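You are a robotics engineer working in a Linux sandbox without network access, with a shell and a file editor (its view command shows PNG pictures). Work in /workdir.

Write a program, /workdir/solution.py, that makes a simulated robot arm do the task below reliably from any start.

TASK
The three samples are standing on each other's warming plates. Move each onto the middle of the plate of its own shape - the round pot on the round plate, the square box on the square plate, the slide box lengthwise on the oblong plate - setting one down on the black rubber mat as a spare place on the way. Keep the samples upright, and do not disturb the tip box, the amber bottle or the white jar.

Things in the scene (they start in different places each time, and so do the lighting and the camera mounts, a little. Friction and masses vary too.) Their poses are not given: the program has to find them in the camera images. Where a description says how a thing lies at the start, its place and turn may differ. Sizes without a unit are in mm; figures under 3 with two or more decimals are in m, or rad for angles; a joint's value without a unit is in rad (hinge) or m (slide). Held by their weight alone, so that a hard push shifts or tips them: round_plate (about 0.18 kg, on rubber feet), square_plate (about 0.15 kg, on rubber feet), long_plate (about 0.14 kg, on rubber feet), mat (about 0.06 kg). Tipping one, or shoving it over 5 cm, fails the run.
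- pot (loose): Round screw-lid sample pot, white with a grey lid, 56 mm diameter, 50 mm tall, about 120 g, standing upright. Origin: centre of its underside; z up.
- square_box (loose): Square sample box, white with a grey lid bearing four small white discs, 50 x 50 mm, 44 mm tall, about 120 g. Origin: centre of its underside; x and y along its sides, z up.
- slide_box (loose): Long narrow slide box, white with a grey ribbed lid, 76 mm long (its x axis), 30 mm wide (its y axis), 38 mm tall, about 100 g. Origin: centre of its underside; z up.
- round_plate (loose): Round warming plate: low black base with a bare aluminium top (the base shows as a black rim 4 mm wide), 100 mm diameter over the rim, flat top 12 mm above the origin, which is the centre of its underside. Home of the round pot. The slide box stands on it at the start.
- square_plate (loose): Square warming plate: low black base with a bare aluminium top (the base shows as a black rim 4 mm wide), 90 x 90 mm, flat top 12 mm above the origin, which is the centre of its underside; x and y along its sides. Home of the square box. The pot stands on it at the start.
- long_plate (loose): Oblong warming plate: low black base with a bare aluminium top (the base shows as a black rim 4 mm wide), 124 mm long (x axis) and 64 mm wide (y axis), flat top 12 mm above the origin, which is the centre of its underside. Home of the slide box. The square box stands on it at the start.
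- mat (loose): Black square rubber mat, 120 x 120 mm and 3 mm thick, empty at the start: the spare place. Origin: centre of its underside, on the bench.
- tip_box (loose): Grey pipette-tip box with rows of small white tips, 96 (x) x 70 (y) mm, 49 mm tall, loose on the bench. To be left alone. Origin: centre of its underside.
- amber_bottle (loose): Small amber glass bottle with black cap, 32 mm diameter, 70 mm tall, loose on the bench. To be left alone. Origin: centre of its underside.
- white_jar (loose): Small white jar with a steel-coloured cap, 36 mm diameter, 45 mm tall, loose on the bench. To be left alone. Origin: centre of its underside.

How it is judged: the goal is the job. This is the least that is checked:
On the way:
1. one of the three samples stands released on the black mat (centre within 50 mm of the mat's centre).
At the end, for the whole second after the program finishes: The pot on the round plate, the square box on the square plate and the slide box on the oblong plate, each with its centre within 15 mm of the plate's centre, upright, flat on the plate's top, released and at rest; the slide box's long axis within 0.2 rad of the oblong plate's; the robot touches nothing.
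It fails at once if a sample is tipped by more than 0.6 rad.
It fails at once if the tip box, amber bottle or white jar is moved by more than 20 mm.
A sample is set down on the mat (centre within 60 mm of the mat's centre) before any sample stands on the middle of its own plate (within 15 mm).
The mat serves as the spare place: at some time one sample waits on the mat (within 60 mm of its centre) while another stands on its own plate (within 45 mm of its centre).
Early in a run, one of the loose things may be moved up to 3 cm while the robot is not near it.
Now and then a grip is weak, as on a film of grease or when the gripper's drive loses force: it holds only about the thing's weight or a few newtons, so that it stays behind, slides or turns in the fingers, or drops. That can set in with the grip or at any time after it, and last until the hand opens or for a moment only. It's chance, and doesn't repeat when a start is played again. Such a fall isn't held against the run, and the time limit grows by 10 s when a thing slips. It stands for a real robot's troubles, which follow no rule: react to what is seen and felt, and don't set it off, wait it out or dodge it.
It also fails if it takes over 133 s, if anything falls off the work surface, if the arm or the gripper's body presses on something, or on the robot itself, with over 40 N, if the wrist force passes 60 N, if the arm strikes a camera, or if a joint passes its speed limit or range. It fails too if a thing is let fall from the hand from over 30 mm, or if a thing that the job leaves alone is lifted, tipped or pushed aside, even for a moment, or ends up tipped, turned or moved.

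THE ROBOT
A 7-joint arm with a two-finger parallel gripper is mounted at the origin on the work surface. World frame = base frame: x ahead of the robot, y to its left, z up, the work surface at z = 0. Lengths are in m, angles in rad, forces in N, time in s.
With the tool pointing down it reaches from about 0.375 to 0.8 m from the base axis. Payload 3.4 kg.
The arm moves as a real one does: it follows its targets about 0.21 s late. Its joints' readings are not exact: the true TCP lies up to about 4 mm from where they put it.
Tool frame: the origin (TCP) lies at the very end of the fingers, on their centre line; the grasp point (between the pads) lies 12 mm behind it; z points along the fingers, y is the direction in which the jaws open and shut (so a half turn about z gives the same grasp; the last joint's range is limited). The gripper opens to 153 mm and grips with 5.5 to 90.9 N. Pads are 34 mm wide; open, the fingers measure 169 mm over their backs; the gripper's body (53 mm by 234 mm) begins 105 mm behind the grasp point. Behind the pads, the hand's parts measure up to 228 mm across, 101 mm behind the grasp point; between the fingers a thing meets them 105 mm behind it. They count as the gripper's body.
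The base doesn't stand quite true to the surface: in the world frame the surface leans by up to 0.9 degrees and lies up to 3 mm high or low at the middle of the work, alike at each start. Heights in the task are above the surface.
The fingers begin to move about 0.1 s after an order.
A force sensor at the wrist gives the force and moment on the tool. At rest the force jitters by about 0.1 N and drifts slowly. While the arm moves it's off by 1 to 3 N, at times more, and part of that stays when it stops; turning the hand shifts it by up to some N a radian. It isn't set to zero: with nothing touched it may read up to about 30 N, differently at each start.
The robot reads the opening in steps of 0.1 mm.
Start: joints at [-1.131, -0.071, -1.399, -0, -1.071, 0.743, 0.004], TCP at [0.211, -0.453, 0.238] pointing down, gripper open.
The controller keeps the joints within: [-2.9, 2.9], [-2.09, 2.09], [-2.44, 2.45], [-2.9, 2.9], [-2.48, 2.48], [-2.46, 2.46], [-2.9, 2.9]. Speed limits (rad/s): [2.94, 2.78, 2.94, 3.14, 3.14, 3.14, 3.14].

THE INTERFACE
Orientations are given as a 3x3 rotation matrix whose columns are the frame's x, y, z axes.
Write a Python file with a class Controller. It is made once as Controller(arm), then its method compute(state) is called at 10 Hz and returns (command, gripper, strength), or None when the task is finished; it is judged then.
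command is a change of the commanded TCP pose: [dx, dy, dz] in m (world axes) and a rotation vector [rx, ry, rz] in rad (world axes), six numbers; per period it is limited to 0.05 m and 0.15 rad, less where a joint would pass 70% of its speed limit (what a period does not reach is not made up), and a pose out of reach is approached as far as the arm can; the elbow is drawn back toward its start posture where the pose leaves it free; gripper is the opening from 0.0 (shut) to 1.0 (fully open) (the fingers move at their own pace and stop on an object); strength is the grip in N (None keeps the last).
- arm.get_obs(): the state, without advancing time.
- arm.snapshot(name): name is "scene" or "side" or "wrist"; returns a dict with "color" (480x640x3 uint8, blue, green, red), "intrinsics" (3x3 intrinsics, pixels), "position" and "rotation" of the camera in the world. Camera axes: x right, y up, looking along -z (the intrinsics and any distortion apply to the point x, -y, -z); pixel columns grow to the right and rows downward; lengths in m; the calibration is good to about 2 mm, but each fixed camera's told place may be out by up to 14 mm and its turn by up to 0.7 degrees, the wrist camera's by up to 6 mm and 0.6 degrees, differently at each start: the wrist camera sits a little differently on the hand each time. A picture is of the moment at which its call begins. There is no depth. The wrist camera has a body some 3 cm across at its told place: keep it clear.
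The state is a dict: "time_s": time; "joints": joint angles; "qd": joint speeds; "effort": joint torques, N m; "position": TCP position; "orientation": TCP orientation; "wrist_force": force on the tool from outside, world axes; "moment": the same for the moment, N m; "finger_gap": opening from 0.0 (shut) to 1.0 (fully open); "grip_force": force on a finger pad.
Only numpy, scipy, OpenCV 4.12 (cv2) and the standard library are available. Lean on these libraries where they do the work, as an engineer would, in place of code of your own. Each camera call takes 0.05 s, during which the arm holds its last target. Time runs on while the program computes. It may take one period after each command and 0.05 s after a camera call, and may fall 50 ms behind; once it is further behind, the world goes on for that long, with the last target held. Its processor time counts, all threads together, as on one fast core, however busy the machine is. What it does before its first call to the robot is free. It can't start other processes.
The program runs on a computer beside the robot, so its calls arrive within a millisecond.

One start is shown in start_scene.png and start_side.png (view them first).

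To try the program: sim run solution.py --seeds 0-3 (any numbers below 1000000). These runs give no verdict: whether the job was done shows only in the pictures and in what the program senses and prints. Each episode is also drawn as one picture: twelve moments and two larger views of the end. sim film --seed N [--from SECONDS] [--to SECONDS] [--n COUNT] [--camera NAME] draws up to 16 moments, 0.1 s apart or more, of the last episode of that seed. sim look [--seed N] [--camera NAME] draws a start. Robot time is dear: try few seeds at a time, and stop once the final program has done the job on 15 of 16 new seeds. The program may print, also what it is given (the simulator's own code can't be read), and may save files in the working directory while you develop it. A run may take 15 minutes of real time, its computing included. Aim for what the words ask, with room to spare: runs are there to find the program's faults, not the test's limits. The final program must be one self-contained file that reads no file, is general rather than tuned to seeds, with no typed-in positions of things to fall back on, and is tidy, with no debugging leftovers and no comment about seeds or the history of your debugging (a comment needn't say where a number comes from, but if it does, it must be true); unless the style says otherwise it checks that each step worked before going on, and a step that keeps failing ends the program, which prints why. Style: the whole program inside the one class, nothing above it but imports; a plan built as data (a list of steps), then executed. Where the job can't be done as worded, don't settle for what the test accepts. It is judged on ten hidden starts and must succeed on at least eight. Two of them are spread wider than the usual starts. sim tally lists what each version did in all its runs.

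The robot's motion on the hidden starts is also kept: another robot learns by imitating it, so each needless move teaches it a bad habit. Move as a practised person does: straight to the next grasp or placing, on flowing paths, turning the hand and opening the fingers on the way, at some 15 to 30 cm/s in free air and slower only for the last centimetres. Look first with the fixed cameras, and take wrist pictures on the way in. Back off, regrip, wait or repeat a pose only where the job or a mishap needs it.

View /workdir/start_scene.png

View /workdir/start_side.png

```bash
cd /workdir; ls -la; sim --help; sim run --help; sim look --help; sim film --help; nproc; python3 -V
```

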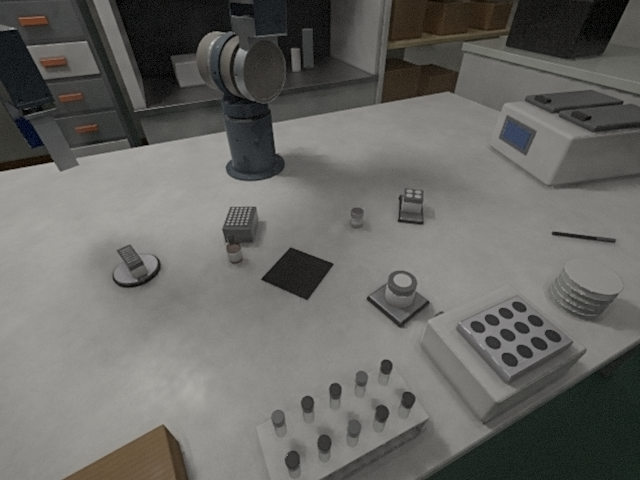

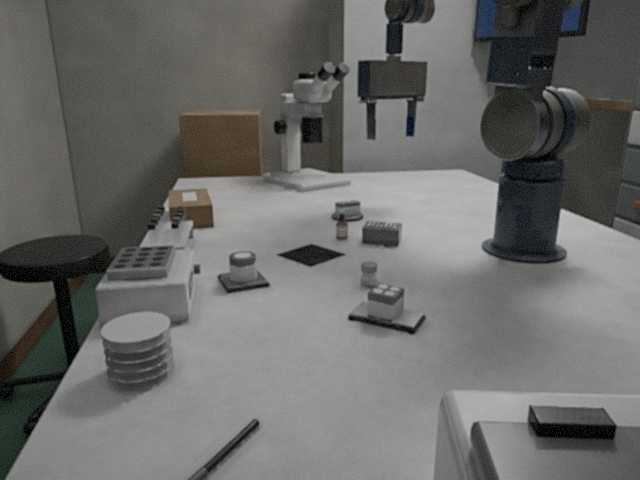

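```text
total 836
drwxr-xr-x  3 agent agent   4096 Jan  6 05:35 .
drwxr-xr-x 23 root  root    4096 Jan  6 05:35 ..
drwxr-xr-x  2 agent agent   4096 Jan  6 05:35 pics
-rw-r--r--  1 agent agent 402489 Jan  1  1970 start_scene.png
-rw-r--r--  1 agent agent 437812 Jan  1  1970 start_side.png
usage: sim [-h] {run,look,film,tally} ...

positional arguments:
  {run,look,film,tally}

options:
  -h, --help            show this help message and exit
usage: sim run [-h] [--seeds SEEDS] [--film] program

positional arguments:
  program

options:
  -h, --help     show this help message and exit
  --seeds SEEDS
  --film
usage: sim look [-h] [--seed SEED] [--camera CAMERA]

options:
  -h, --help       show this help message and exit
  --seed SEED
  --camera CAMERA
usage: sim film [-h] [--seed SEED] [--from START] [--to STOP] [--n N]
                [--camera CAMERA]

options:
  -h, --help       show this help message and exit
  --seed SEED
  --from START
  --to STOP
  --n N
  --camera CAMERA
4
Python 3.13.15
```

```bash
cd /workdir; mkdir -p data; for s in 0 1 2; do for c in scene side wrist; do sim look --seed $s --camera $c; done; done; ls pics; python3 -c "import matplotlib" ; python3 -c "import cv2,scipy,numpy;print(cv2.__version__,scipy.__version__,numpy.__version__)"
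```

```bash
cd /workdir; cat > grab.py <<'E'
import pickle, numpy as np, os, time
class Controller:
    def __init__(s, arm):
        s.arm=arm
    def compute(s, st):
        d={n:s.arm.snapshot(n) for n in ("scene","side","wrist")}
        d['scene2']=s.arm.snapshot('scene'); d['side2']=s.arm.snapshot('side')
        d['state']=st
        k=len([f for f in os.listdir('data') if f.startswith('start')])
        pickle.dump(d,open('data/start_%d.pkl'%time.time_ns(),'wb'))
        np.set_printoptions(precision=4,suppress=True)
        print(st)
        for n in ("scene","side","wrist"):
            print(n,{k:v for k,v in d[n].items() if k!='color'})
        return None
E
time sim run grab.py --seeds 0-1; ls data pics
```

```text
picture: /workdir/pics/look_1.png
picture: /workdir/pics/look_2.png
picture: /workdir/pics/look_3.png
picture: /workdir/pics/look_4.png
picture: /workdir/pics/look_5.png
picture: /workdir/pics/look_6.png
picture: /workdir/pics/look_7.png
picture: /workdir/pics/look_8.png
picture: /workdir/pics/look_9.png
look_1.png
look_2.png
look_3.png
look_4.png
look_5.png
look_6.png
look_7.png
look_8.png
look_9.png
4.12.0 1.16.1 2.3.5
Traceback (most recent call last):
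  File "<string>", line 1, in <module>
    import matplotlib
ModuleNotFoundError: No module named 'matplotlib'
```

```text
seed 0: ran (1.55 s)
  peaks (forces smoothed over 0.04 s; joint_speed as a share of its limit): {'wrist_N': 0.04, 'joint_speed': 0.0}
  printed:
    {'time_s': 0.0, 'joints': array([-1.1313, -0.0705, -1.3995,  0.0001, -1.0712,  0.7427,  0.0037]), 'qd': array([-0.0009, -0.0004, -0.0008,  0.    ,  0.0006,  0.0016,  0.0002]), 'effort': array([ -0.3847, -37.6916,  41.326 ,  -1.4769,   3.236 ,   0.0313,
             0.0444]), 'position': array([ 0.2109, -0.4529,  0.2378]), 'orientation': array([[-0.4221,  0.9065, -0.0005],
           [ 0.9065,  0.4221,  0.0013],
           [ 0.0014,  0.0001, -1.    ]]), 'wrist_force': array([  5.9453,  11.6323, -19.4973]), 'moment': array([ 0.4282, -0.3881, -0.1024]), 'grip_force': 0.0, 'finger_gap': 0.9999476782210595}
    scene {'intrinsics': array([[323.728 ,   0.    , 319.0929],
           [  0.    , 323.728 , 239.1235],
           [  0.    ,   0.    ,   1.    ]]), 'position': array([ 0.968 , -0.224 ,  0.5728]), 'rotation': array([[ 0.4516, -0.6464,  0.615 ],
           [ 0.8921,  0.3186, -0.3203],
           [ 0.0111,  0.6933,  0.7206]])}
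    side {'intrinsics': array([[510.0141,   0.    , 325.642 ],
           [  0.    , 510.0141, 243.14  ],
           [  0.    ,   0.    ,   1.    ]]), 'position': array([0.6681, 1.0894, 0.3683]), 'rotation': array([[-0.9927, -0.0229,  0.1181],
           [ 0.1196, -0.2933,  0.9485],
           [ 0.0129,  0.9557,  0.2939]])}
    wrist {'intrinsics': array([[367.5761,   0.    , 323.9692],
           [  0.    , 367.5761, 239.1067],
           [  0.    ,   0.    ,   1.    ]]), 'position': array([ 0.2212, -0.5207,  0.4435]), 'rotation': array([[-0.9065,  0.4131,  0.0868],
           [-0.4221, -0.8874, -0.1854],
           [ 0.0004, -0.2047,  0.9788]])}
seed 1: ran (1.55 s)
  peaks (forces smoothed over 0.04 s; joint_speed as a share of its limit): {'wrist_N': 0.04, 'joint_speed': 0.0}
  printed:
    {'time_s': 0.0, 'joints': array([-1.1313, -0.0705, -1.3995,  0.0001, -1.0712,  0.7428,  0.0037]), 'qd': array([-0.0008, -0.    ,  0.0009,  0.0008,  0.0007,  0.0009,  0.0005]), 'effort': array([ -0.3783, -37.6434,  41.3492,  -1.4196,   3.2789,   0.0498,
             0.0437]), 'position': array([ 0.2109, -0.4528,  0.2378]), 'orientation': array([[-0.4222,  0.9065, -0.0006],
           [ 0.9065,  0.4222,  0.0014],
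           [ 0.0015,  0.0001, -1.    ]]), 'wrist_force': array([  1.789 , -10.943 ,  -5.0237]), 'moment': array([-0.1365, -0.0283,  0.0006]), 'grip_force': 0.0, 'finger_gap': 0.9999476782210595}
    scene {'intrinsics': array([[323.728 ,   0.    , 319.0929],
           [  0.    , 323.728 , 239.1235],
           [  0.    ,   0.    ,   1.    ]]), 'position': array([ 0.9748, -0.2431,  0.5268]), 'rotation': array([[ 0.4889, -0.607 ,  0.6266],
           [ 0.8722,  0.3267, -0.364 ],
           [ 0.0163,  0.7245,  0.6891]])}
    side {'intrinsics': array([[510.0141,   0.    , 325.642 ],
           [  0.    , 510.0141, 243.14  ],
           [  0.    ,   0.    ,   1.    ]]), 'position': array([0.6677, 1.1029, 0.3836]), 'rotation': array([[-0.9897, -0.0714,  0.1239],
           [ 0.1395, -0.2926,  0.946 ],
           [-0.0313,  0.9536,  0.2996]])}
    wrist {'intrinsics': array([[367.5761,   0.    , 323.9692],
           [  0.    , 367.5761, 239.1067],
           [  0.    ,   0.    ,   1.    ]]), 'position': array([ 0.2212, -0.5207,  0.4435]), 'rotation': array([[-0.9065,  0.4131,  0.0868],
           [-0.4221, -0.8874, -0.1854],
           [ 0.0004, -0.2047,  0.9788]])}
2 run
data:
start_1799213794545137751.pkl
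start_1799213795371839449.pkl

pics:
look_1.png
look_2.png
look_3.png
look_4.png
look_5.png
look_6.png
look_7.png
look_8.png
look_9.png

real	0m4.211s
user	0m0.028s
sys	0m0.010s
```

```bash
cd /workdir; python3 -c "
import cv2,numpy as np
im=[cv2.imread('pics/look_%d.png'%i) for i in range(1,10)]
print(im[0].shape)
cv2.imwrite('m.png',np.vstack([np.hstack(im[i*3:i*3+3]) for i in range(3)]))"
```

View /workdir/m.png

```text
(480, 640, 3)
```

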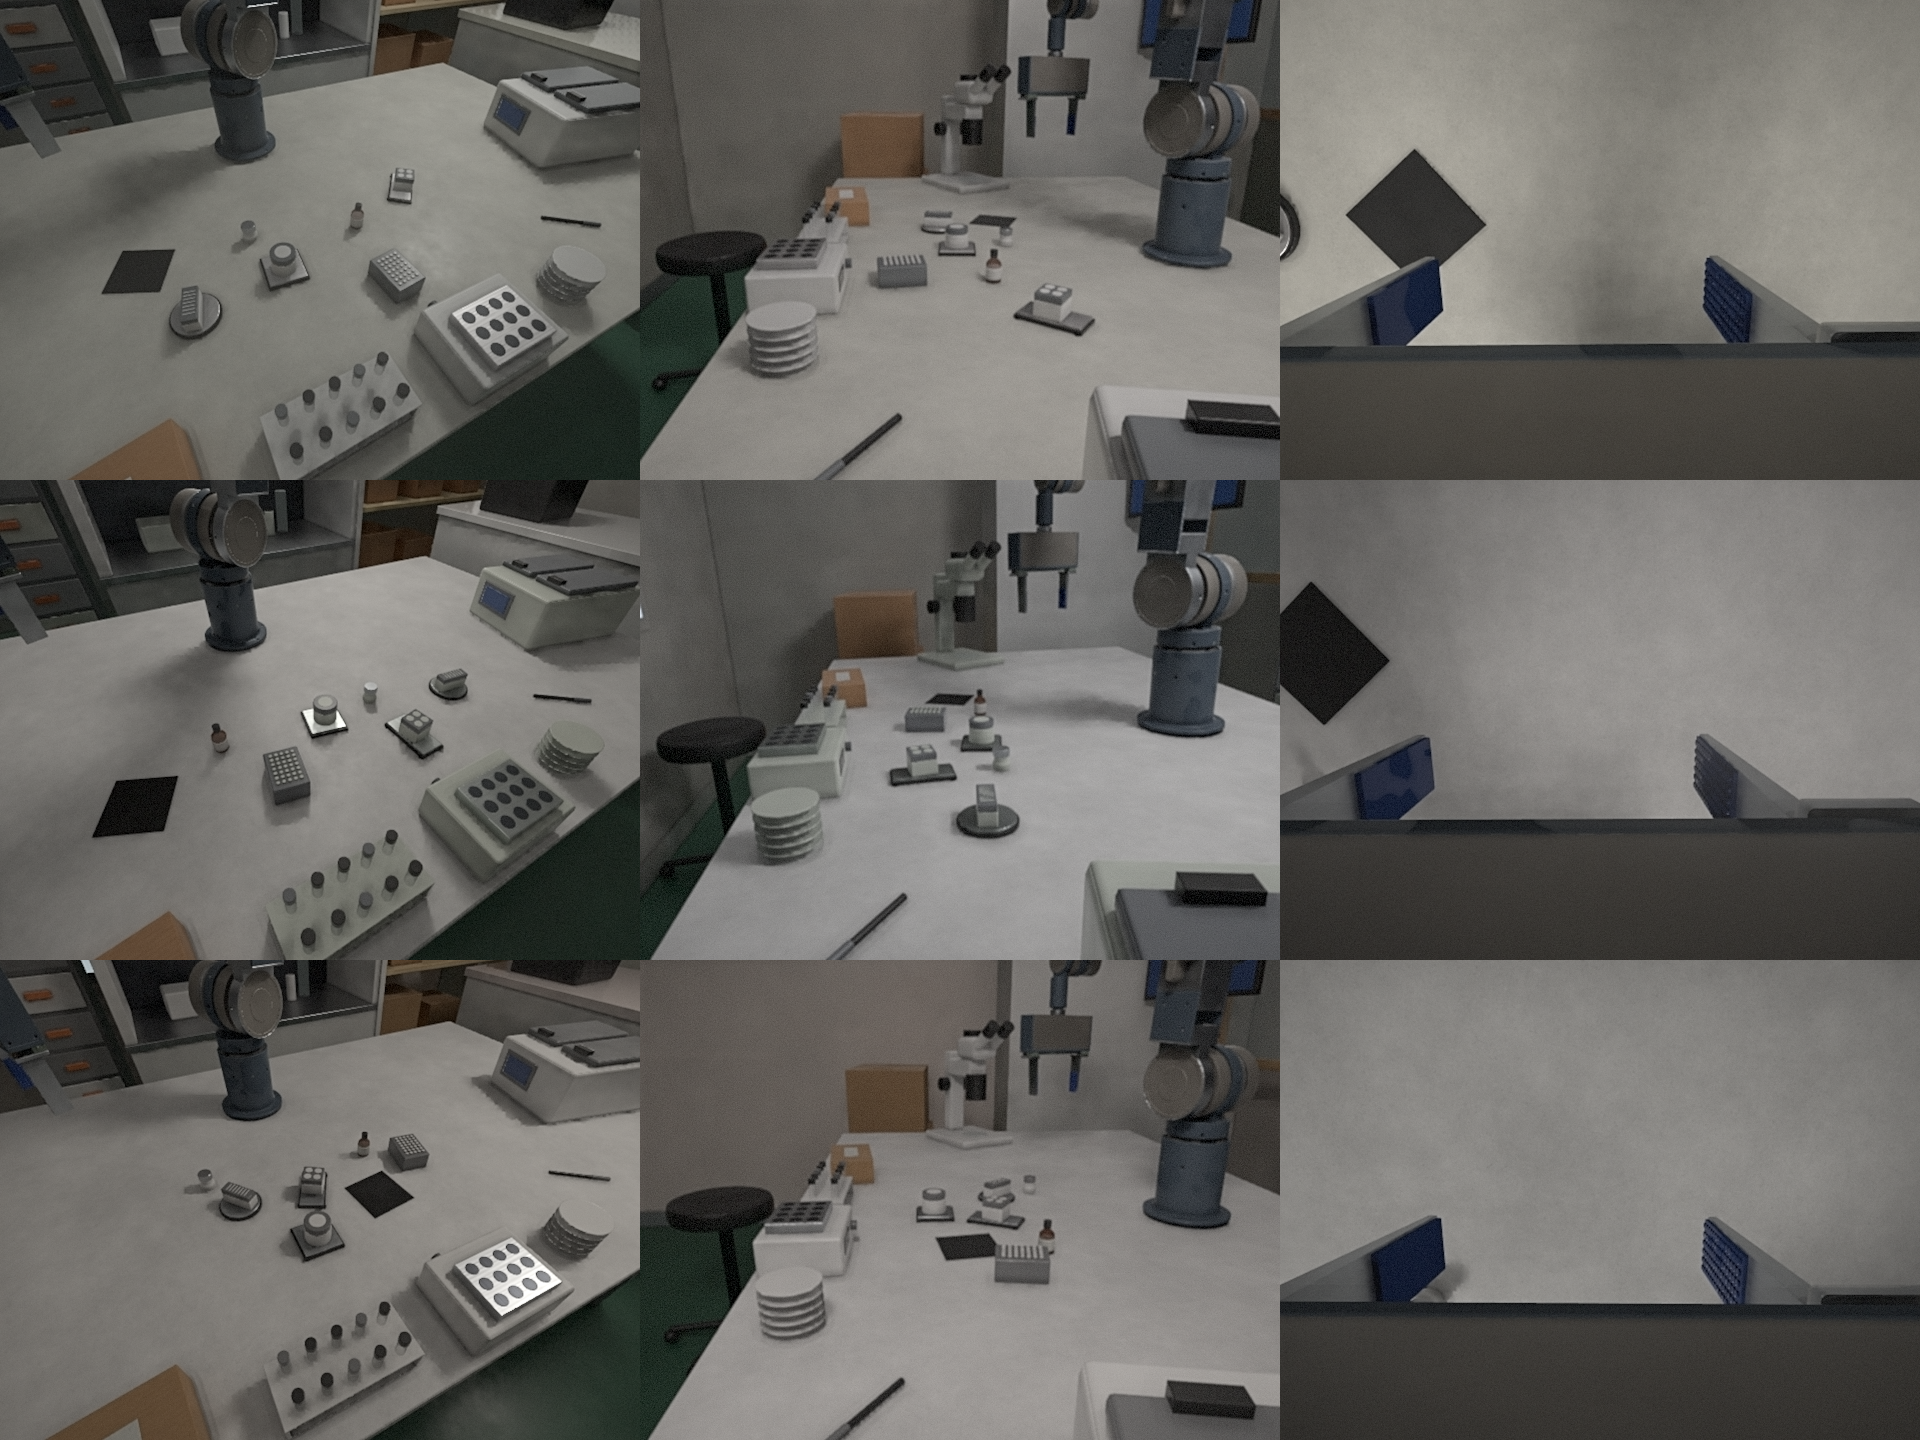

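```bash
cd /workdir; rm data/*; cat > grab.py <<'E'
import pickle, numpy as np, os, time
class Controller:
    def __init__(s, arm):
        s.arm=arm
    def compute(s, st):
        d={n:s.arm.snapshot(n) for n in ("scene","side","wrist")}
        for n in ('scene','side','wrist'): d[n+'2']=s.arm.snapshot(n)
        d['state']=st
        nm='data/start_%d.pkl'%time.time_ns()
        pickle.dump(d,open(nm,'wb')); print(nm)
        return None
E
sim run grab.py --seeds 0-23 > grab.log; python3 - <<'E'
import re,os
t=open('grab.log').read()
for s,n in re.findall(r'seed (\d+):.*?(data/start_\d+.pkl)',t,re.S): os.rename(n,'data/s%02d.pkl'%int(s))
import pickle,cv2,numpy as np
im=[pickle.load(open('data/s%02d.pkl'%i,'rb'))['scene']['color'][100:400] for i in range(24)]
for k in range(2): cv2.imwrite('m%d.png'%k,np.vstack([np.hstack(im[k*12+i*3:k*12+i*3+3]) for i in range(4)]))
E
```

View /workdir/m0.png

View /workdir/m1.png

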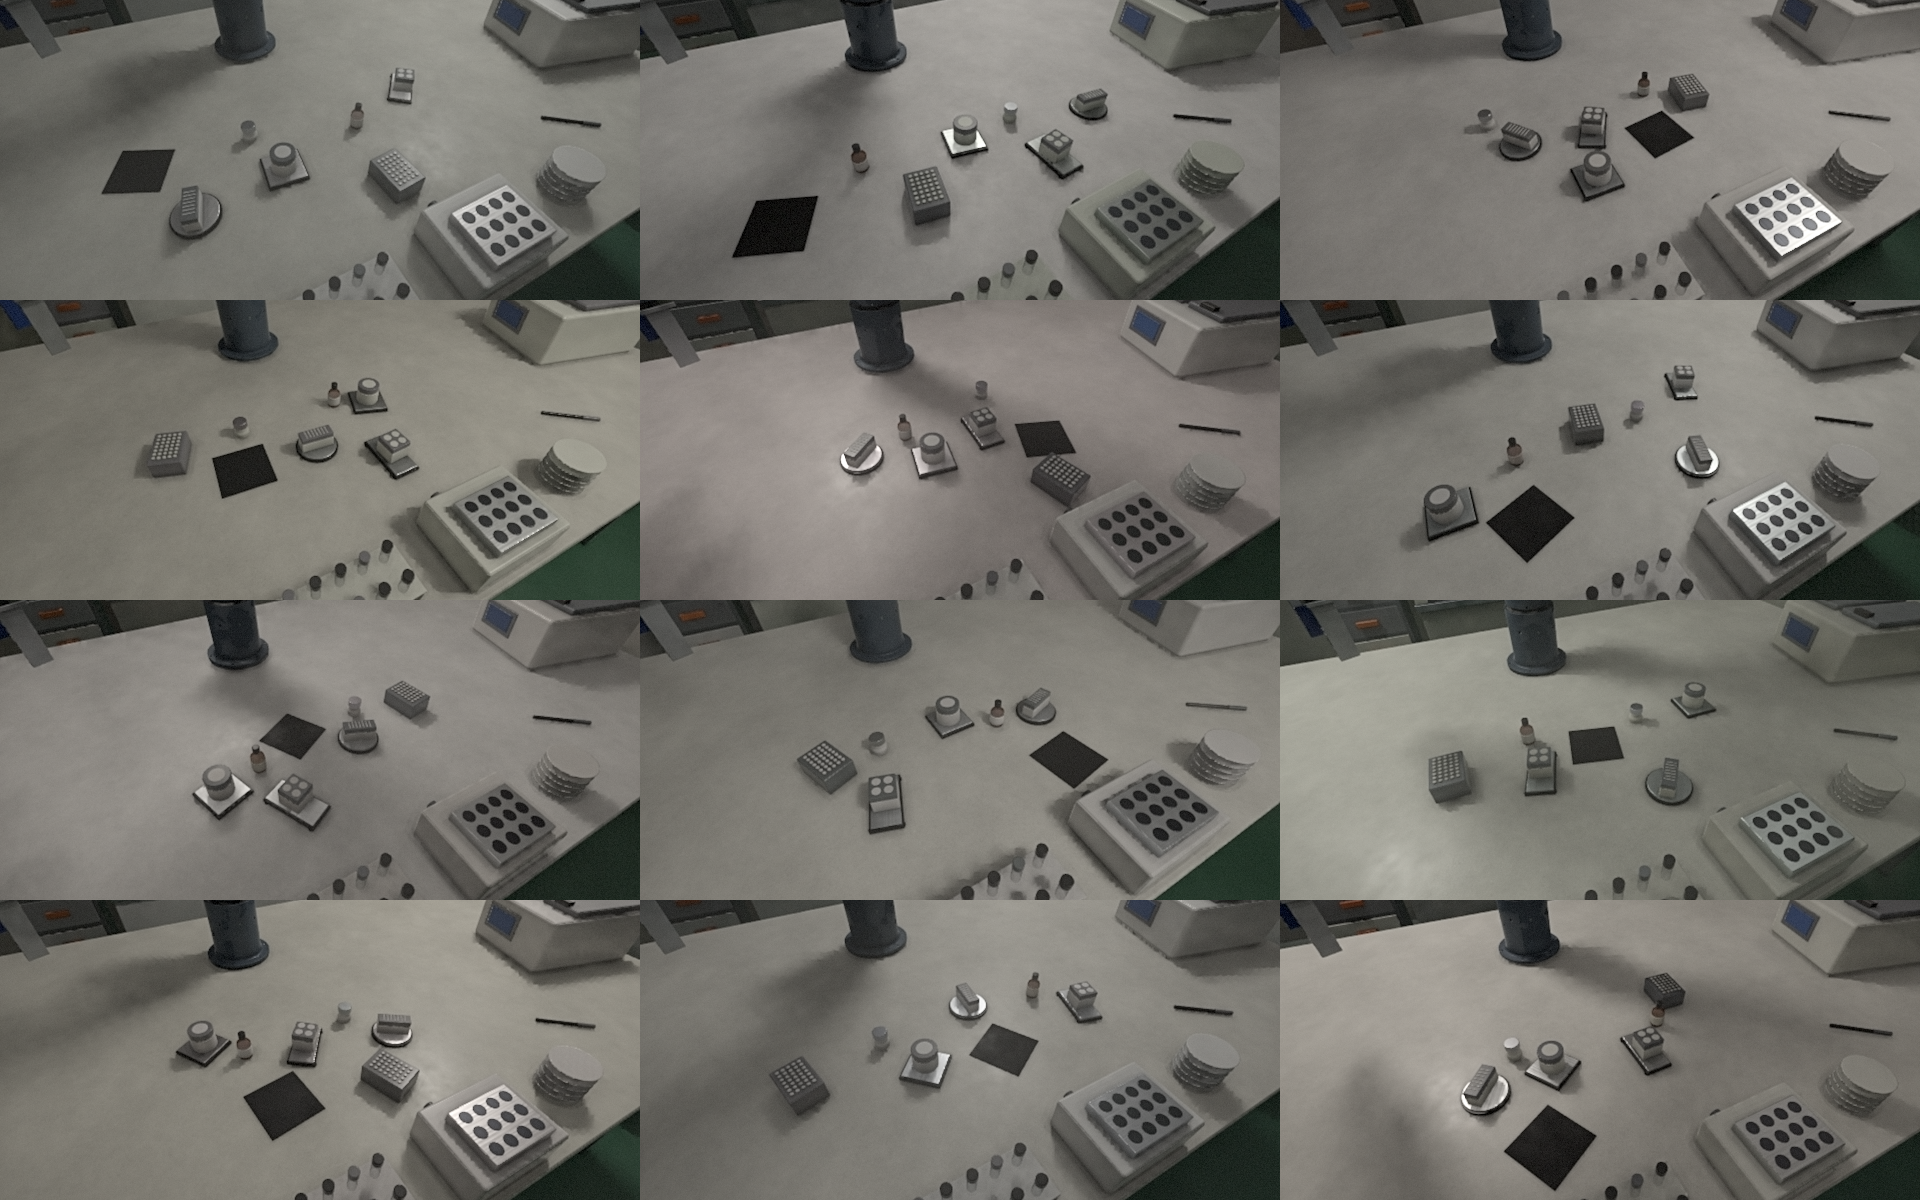

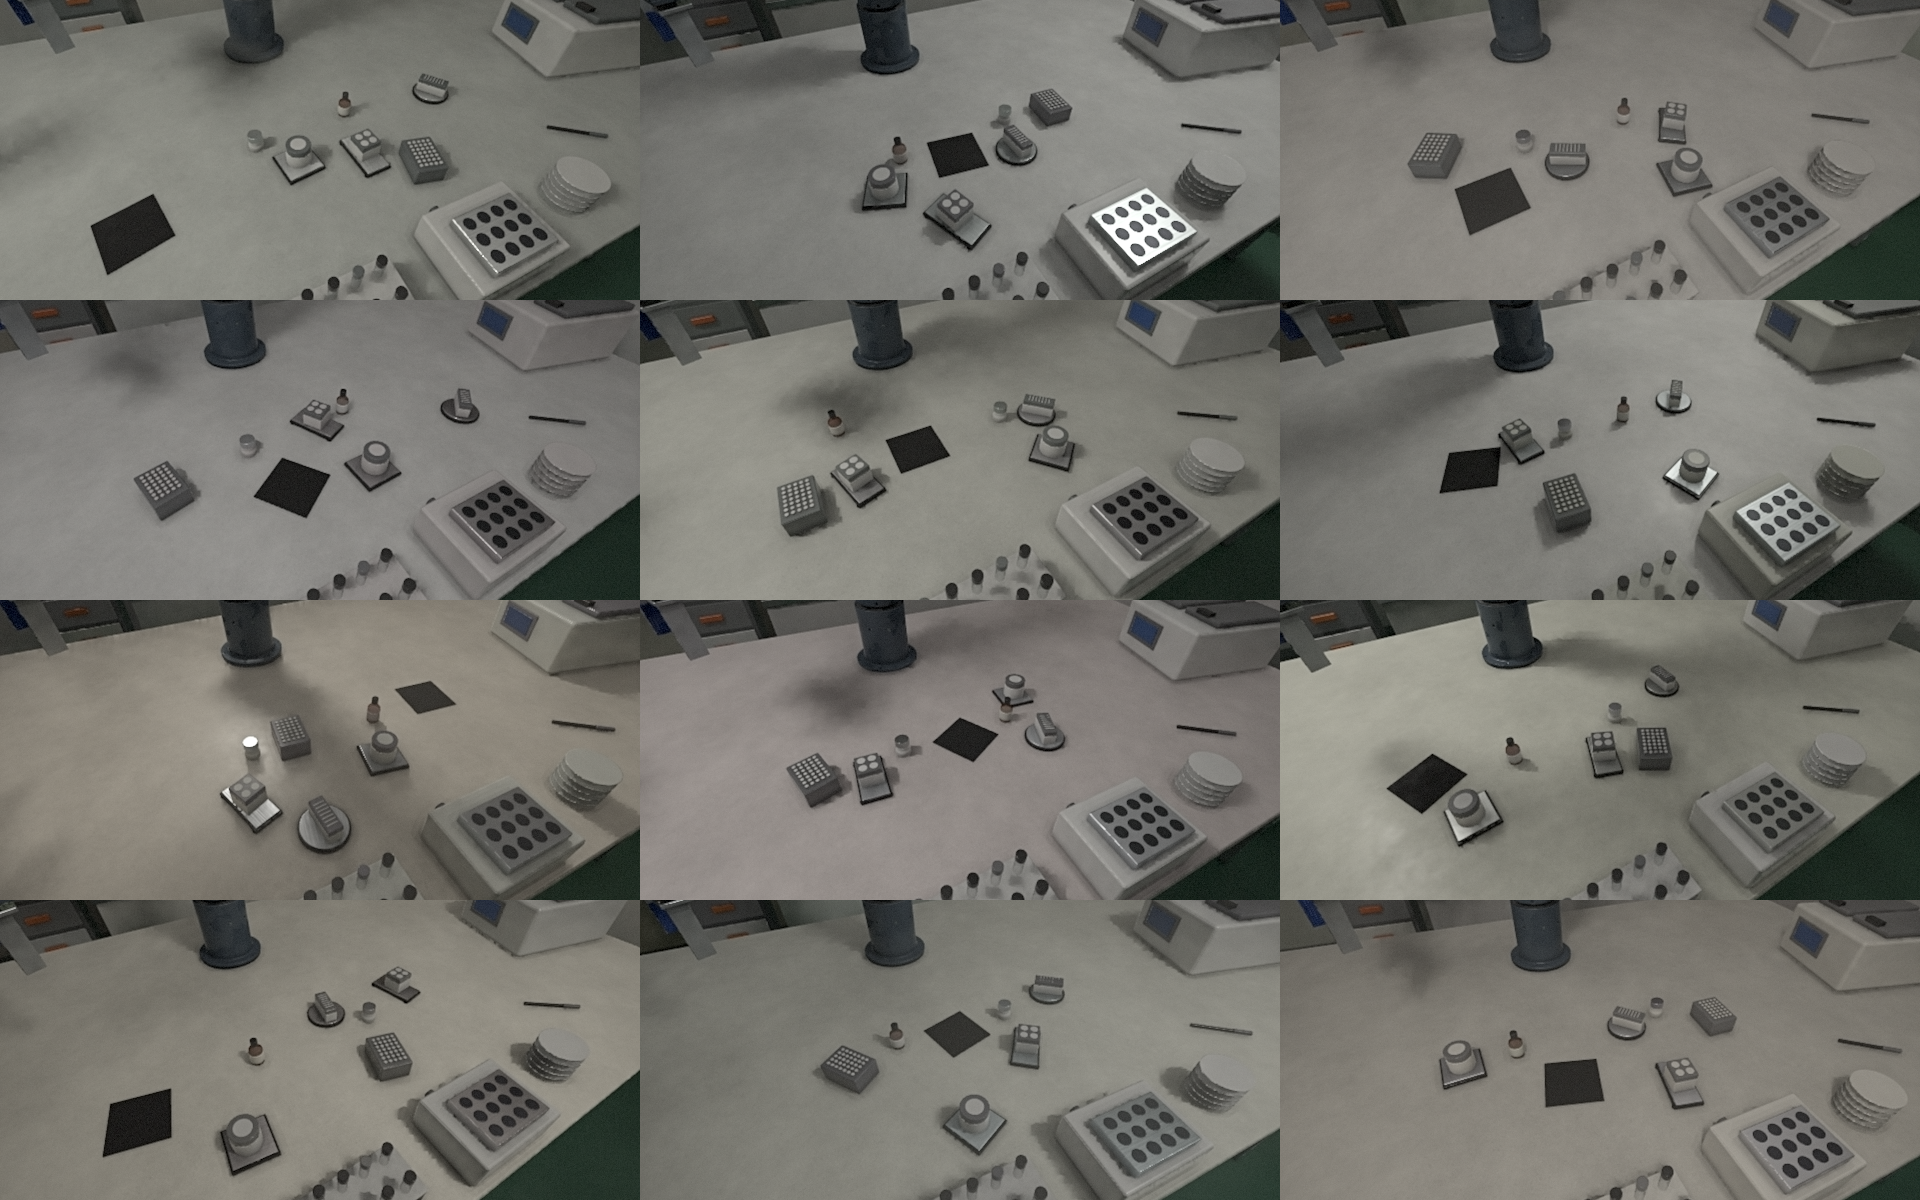

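```bash
cd /workdir; cat > fly.py <<'E'
import pickle, numpy as np, time
from scipy.spatial.transform import Rotation as Ro
class Controller:
    def __init__(s, arm):
        s.arm=arm; s.k=0; s.log=[]; s.pics=[]; s.p=None
    def compute(s, st):
        if s.p is None: s.p=st['position'].copy(); s.a=-1.135
        s.k+=1
        if s.k>62:
            nm='data/fly_%d.pkl'%time.time_ns(); pickle.dump((s.log,s.pics),open(nm,'wb')); print(nm); return None
        u=min(s.k/54,1); u=u*u*(3-2*u)
        a=-1.135+2.0*u; z=0.238-0.1*min(1,u*4)
        p=np.array([.5*np.cos(a),.5*np.sin(a),z])
        if s.k%3==0:
            o=s.arm.get_obs(); s.pics.append((o,s.arm.snapshot('wrist')))
        c=np.r_[p-s.p,0,0,a-s.a]; s.p=p; s.a=a
        s.log.append((st,s.arm.get_obs()['time_s'],p))
        return c,(1.0 if s.k<50 else 0.5),None
E
sim run fly.py --seeds 1-4 > fly.log; cat fly.log; python3 - <<'E'
import re,os
t=open('fly.log').read()
for s,n in re.findall(r'seed (\d+):.*?(data/fly_\d+.pkl)',t,re.S): os.rename(n,'data/f%02d.pkl'%int(s))
import pickle,cv2,numpy as np
np.set_printoptions(precision=4,suppress=True,linewidth=200)
log,pics=pickle.load(open('data/f01.pkl','rb'))
for st,t,p in log: print('%.3f %.3f'%(st['time_s'],t),p,st['position'],st['wrist_force'].round(1),round(st['finger_gap'],3),st['joints'][6].round(3))
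for o,p in pics[::4]: print(o['orientation'].T@(p['position']-o['position']),(o['orientation'].T@p['rotation']).ravel())
im=[p['color'] for o,p in pics[7:16]]
cv2.imwrite('m.png',np.vstack([np.hstack(im[i*3:i*3+3]) for i in range(3)]))
E
```

View /workdir/m.png

```text
seed 1: ran (8.5 s)
  peaks (forces smoothed over 0.04 s; joint_speed as a share of its limit): {'wrist_N': 0.82, 'joint_speed': 0.18}
  printed:
    data/fly_1799213933540073677.pkl
seed 2: ran (8.5 s)
  peaks (forces smoothed over 0.04 s; joint_speed as a share of its limit): {'wrist_N': 0.82, 'joint_speed': 0.18}
  printed:
    data/fly_1799213938205867937.pkl
seed 3: ran (8.5 s)
  peaks (forces smoothed over 0.04 s; joint_speed as a share of its limit): {'wrist_N': 0.82, 'joint_speed': 0.18}
  printed:
    data/fly_1799213933751955071.pkl
seed 4: ran (8.5 s)
  peaks (forces smoothed over 0.04 s; joint_speed as a share of its limit): {'wrist_N': 0.82, 'joint_speed': 0.18}
  printed:
    data/fly_1799213933796624535.pkl
seed 1 drawn, picture: /workdir/pics/film_30_1.png
seed 2 drawn, picture: /workdir/pics/film_30_2.png
seed 3 drawn, picture: /workdir/pics/film_30_3.png
seed 4 drawn, picture: /workdir/pics/film_30_4.png
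4 run
0.000 0.000 [ 0.212  -0.4528  0.2376] [ 0.2109 -0.4528  0.2378] [  1.8 -10.9  -5. ] 1.0 0.004
0.100 0.100 [ 0.2147 -0.4516  0.2364] [ 0.2109 -0.4528  0.2378] [  2. -11.  -5.] 1.0 0.004
0.200 0.250 [ 0.2191 -0.4494  0.2344] [ 0.2111 -0.4527  0.2378] [  1.6 -11.   -5.1] 1.0 0.004
0.350 0.350 [ 0.2251 -0.4464  0.2317] [ 0.2133 -0.4522  0.2377] [  1.4 -10.8  -4.5] 1.0 0.004
0.450 0.450 [ 0.2327 -0.4426  0.2283] [ 0.2162 -0.4514  0.2369] [  1.1 -11.   -4.6] 1.0 0.004
0.550 0.600 [ 0.2416 -0.4377  0.2243] [ 0.2206 -0.4494  0.2348] [  1.9 -10.   -4.1] 1.0 0.004
0.700 0.700 [ 0.2519 -0.4319  0.2196] [ 0.2289 -0.4446  0.2304] [  2.1 -10.7  -5.9] 1.0 0.004
0.800 0.800 [ 0.2632 -0.4251  0.2143] [ 0.2351 -0.4416  0.2277] [  1.5 -11.4  -4.7] 1.0 0.004
0.900 0.950 [ 0.2757 -0.4171  0.2084] [ 0.2433 -0.4374  0.224 ] [  1.7 -10.6  -4.9] 1.0 0.004
1.050 1.050 [ 0.289  -0.4081  0.2019] [ 0.257  -0.429   0.2174] [  1.3 -10.7  -4.2] 1.0 0.004
1.150 1.150 [ 0.303  -0.3978  0.195 ] [ 0.2662 -0.4237  0.2134] [  0.8 -11.4  -6.1] 1.0 0.004
1.250 1.300 [ 0.3176 -0.3862  0.1875] [ 0.2774 -0.4168  0.2084] [  2.2 -10.6  -4.7] 1.0 0.004
1.400 1.400 [ 0.3326 -0.3733  0.1796] [ 0.295  -0.4039  0.1996] [ 3.4 -9.5 -5.6] 1.0 0.003
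1.500 1.500 [ 0.3478 -0.3592  0.1713] [ 0.3062 -0.3959  0.1945] [  2.2 -10.6  -5.1] 1.0 0.003
1.600 1.650 [ 0.3632 -0.3437  0.1626] [ 0.3194 -0.386   0.1883] [ 1.6 -8.2 -6.3] 1.0 0.003
1.750 1.750 [ 0.3784 -0.3268  0.1535] [ 0.3389 -0.3681  0.1774] [ 2.5 -9.  -5.8] 1.0 0.003
1.850 1.850 [ 0.3934 -0.3086  0.144 ] [ 0.3511 -0.3569  0.1709] [ 3.5 -9.3 -2. ] 1.0 0.003
1.950 2.000 [ 0.408  -0.2891  0.138 ] [ 0.3649 -0.3433  0.1633] [ 4.7 -8.7 -5.6] 1.0 0.003
2.100 2.100 [ 0.4219 -0.2683  0.138 ] [ 0.3844 -0.32    0.1509] [ 3.4 -8.5 -5.4] 1.0 0.003
2.200 2.200 [ 0.4351 -0.2463  0.138 ] [ 0.3959 -0.3054  0.1448] [ 4.4 -8.1 -6.9] 1.0 0.003
2.300 2.350 [ 0.4474 -0.2232  0.138 ] [ 0.4085 -0.2879  0.1411] [ 5.1 -8.4 -5. ] 1.0 0.003
2.450 2.450 [ 0.4586 -0.1991  0.138 ] [ 0.4271 -0.2602  0.1394] [ 3.7 -9.5 -4.6] 1.0 0.003
2.550 2.550 [ 0.4687 -0.1741  0.138 ] [ 0.4374 -0.2429  0.1392] [ 3.5 -8.  -6.1] 1.0 0.003
2.650 2.700 [ 0.4775 -0.1482  0.138 ] [ 0.4483 -0.2224  0.1391] [ 4.4 -7.6 -3.8] 1.0 0.003
2.800 2.800 [ 0.485  -0.1217  0.138 ] [ 0.4629 -0.1901  0.139 ] [ 3.8 -7.8 -3.2] 1.0 0.003
2.900 2.900 [ 0.491  -0.0947  0.138 ] [ 0.4705 -0.1702  0.1389] [ 3.3 -7.2 -4.9] 1.0 0.003
3.000 3.050 [ 0.4955 -0.0673  0.138 ] [ 0.4782 -0.1474  0.1389] [ 2.6 -7.8 -5.3] 1.0 0.003
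3.150 3.150 [ 0.4984 -0.0397  0.138 ] [ 0.4877 -0.112   0.1388] [ 4.6 -6.2 -4.1] 1.0 0.003
3.250 3.250 [ 0.4999 -0.012   0.138 ] [ 0.4921 -0.0907  0.1388] [ 4.7 -5.4 -6.4] 1.0 0.003
3.350 3.400 [0.4998 0.0155 0.138 ] [ 0.4959 -0.0665  0.1388] [ 2.4 -7.7 -5.8] 1.0 0.003
3.500 3.500 [0.4982 0.0427 0.138 ] [ 0.4994 -0.0297  0.1387] [ 3.1 -5.1 -5.4] 1.0 0.003
3.600 3.600 [0.4951 0.0696 0.138 ] [ 0.5002 -0.008   0.1387] [ 4.  -6.  -7.1] 1.0 0.003
3.700 3.750 [0.4907 0.0958 0.138 ] [0.5    0.0162 0.1386] [ 3.8 -6.  -6.4] 1.0 0.003
3.850 3.850 [0.485  0.1214 0.138 ] [0.4974 0.0524 0.1386] [ 4.5 -3.5 -6.4] 1.0 0.003
3.950 3.950 [0.4782 0.1461 0.138 ] [0.4948 0.0733 0.1386] [ 1.8 -5.4 -8.4] 1.0 0.003
4.050 4.100 [0.4703 0.1698 0.138 ] [0.4908 0.0964 0.1385] [ 4.2 -2.8 -4.6] 1.0 0.003
4.200 4.200 [0.4615 0.1925 0.138 ] [0.4829 0.1302 0.1385] [ 3.2 -4.  -4.9] 1.0 0.003
4.300 4.300 [0.4519 0.214  0.138 ] [0.4772 0.1494 0.1384] [ 5.  -3.7 -5.3] 1.0 0.003
4.400 4.450 [0.4417 0.2343 0.138 ] [0.4702 0.1702 0.1384] [ 3.  -2.8 -3. ] 1.0 0.003
4.550 4.550 [0.431  0.2534 0.138 ] [0.4582 0.2001 0.1383] [ 5.  -2.7 -3.8] 1.0 0.003
4.650 4.650 [0.4201 0.2711 0.138 ] [0.4506 0.2167 0.1383] [ 4.8 -4.2 -4.5] 1.0 0.003
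4.750 4.800 [0.4091 0.2875 0.138 ] [0.4415 0.2345 0.1383] [ 3.7 -2.6 -4.4] 1.0 0.003
4.900 4.900 [0.3981 0.3025 0.138 ] [0.4273 0.2595 0.1383] [ 2.3 -2.  -5.1] 1.0 0.003
5.000 5.000 [0.3873 0.3162 0.138 ] [0.4187 0.2732 0.1383] [ 1.8 -3.3 -4. ] 1.0 0.003
5.100 5.150 [0.3769 0.3285 0.138 ] [0.409  0.2875 0.1383] [ 2.3 -1.6 -5.3] 1.0 0.003
5.250 5.250 [0.3671 0.3395 0.138 ] [0.3944 0.3071 0.1383] [ 1.8 -0.9 -6.9] 1.0 0.003
5.350 5.350 [0.3579 0.3491 0.138 ] [0.3862 0.3174 0.1384] [ 1.7 -3.3 -4.9] 1.0 0.003
5.450 5.500 [0.3496 0.3574 0.138 ] [0.3773 0.328  0.1384] [ 2.5 -1.7 -5.6] 1.0 0.003
5.600 5.600 [0.3423 0.3645 0.138 ] [0.3644 0.3423 0.1385] [ 1.6 -0.6 -5.6] 1.0 0.003
5.700 5.700 [0.3361 0.3702 0.138 ] [0.3574 0.3496 0.1386] [ 1.2 -1.9 -5.9] 1.0 0.003
5.800 5.850 [0.3311 0.3747 0.138 ] [0.3503 0.3566 0.1386] [ 1.7 -1.3 -5.3] 1.0 0.003
5.950 5.950 [0.3274 0.3779 0.138 ] [0.3407 0.3657 0.1386] [ 0.4 -1.1 -5.5] 0.842 0.003
6.050 6.050 [0.3251 0.3799 0.138 ] [0.3361 0.3699 0.1386] [ 1.7 -1.9 -4.3] 0.7 0.003
6.150 6.200 [0.3243 0.3805 0.138 ] [0.3319 0.3736 0.1386] [ 1.4 -1.  -5.2] 0.556 0.003
6.300 6.300 [0.3243 0.3805 0.138 ] [0.3274 0.3776 0.1386] [ 1.3 -1.3 -5.4] 0.503 0.003
6.400 6.400 [0.3243 0.3805 0.138 ] [0.3259 0.3789 0.1386] [ 1.  -0.9 -4.8] 0.5 0.003
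6.500 6.550 [0.3243 0.3805 0.138 ] [0.3252 0.3795 0.1386] [ 1.2 -1.5 -5.1] 0.5 0.003
6.650 6.650 [0.3243 0.3805 0.138 ] [0.3249 0.3798 0.1387] [ 1.2 -1.3 -5.1] 0.5 0.003
6.750 6.750 [0.3243 0.3805 0.138 ] [0.3247 0.3799 0.1387] [ 1.4 -1.2 -5. ] 0.5 0.003
6.850 6.900 [0.3243 0.3805 0.138 ] [0.3246 0.38   0.1387] [ 1.3 -1.2 -5. ] 0.5 0.003
7.000 7.000 [0.3243 0.3805 0.138 ] [0.3246 0.3801 0.1387] [ 1.2 -1.2 -5.1] 0.5 0.003
7.100 7.100 [0.3243 0.3805 0.138 ] [0.3245 0.3801 0.1387] [ 1.3 -1.3 -5.1] 0.5 0.003
[-0.0656 -0.0193 -0.2058] [ 0.0001 -0.9791 -0.2032 -1.     -0.0002  0.0005 -0.0005  0.2032 -0.9791]
[-0.0656 -0.0193 -0.2058] [ 0.     -0.9791 -0.2032 -1.     -0.0001  0.0004 -0.0005  0.2032 -0.9791]
[-0.0656 -0.0193 -0.2058] [ 0.     -0.9791 -0.2032 -1.     -0.0001  0.0005 -0.0005  0.2032 -0.9791]
[-0.0656 -0.0193 -0.2058] [ 0.0001 -0.9791 -0.2032 -1.     -0.0002  0.0005 -0.0005  0.2032 -0.9791]
[-0.0656 -0.0193 -0.2058] [ 0.     -0.9791 -0.2032 -1.     -0.0001  0.0005 -0.0005  0.2032 -0.9791]
```

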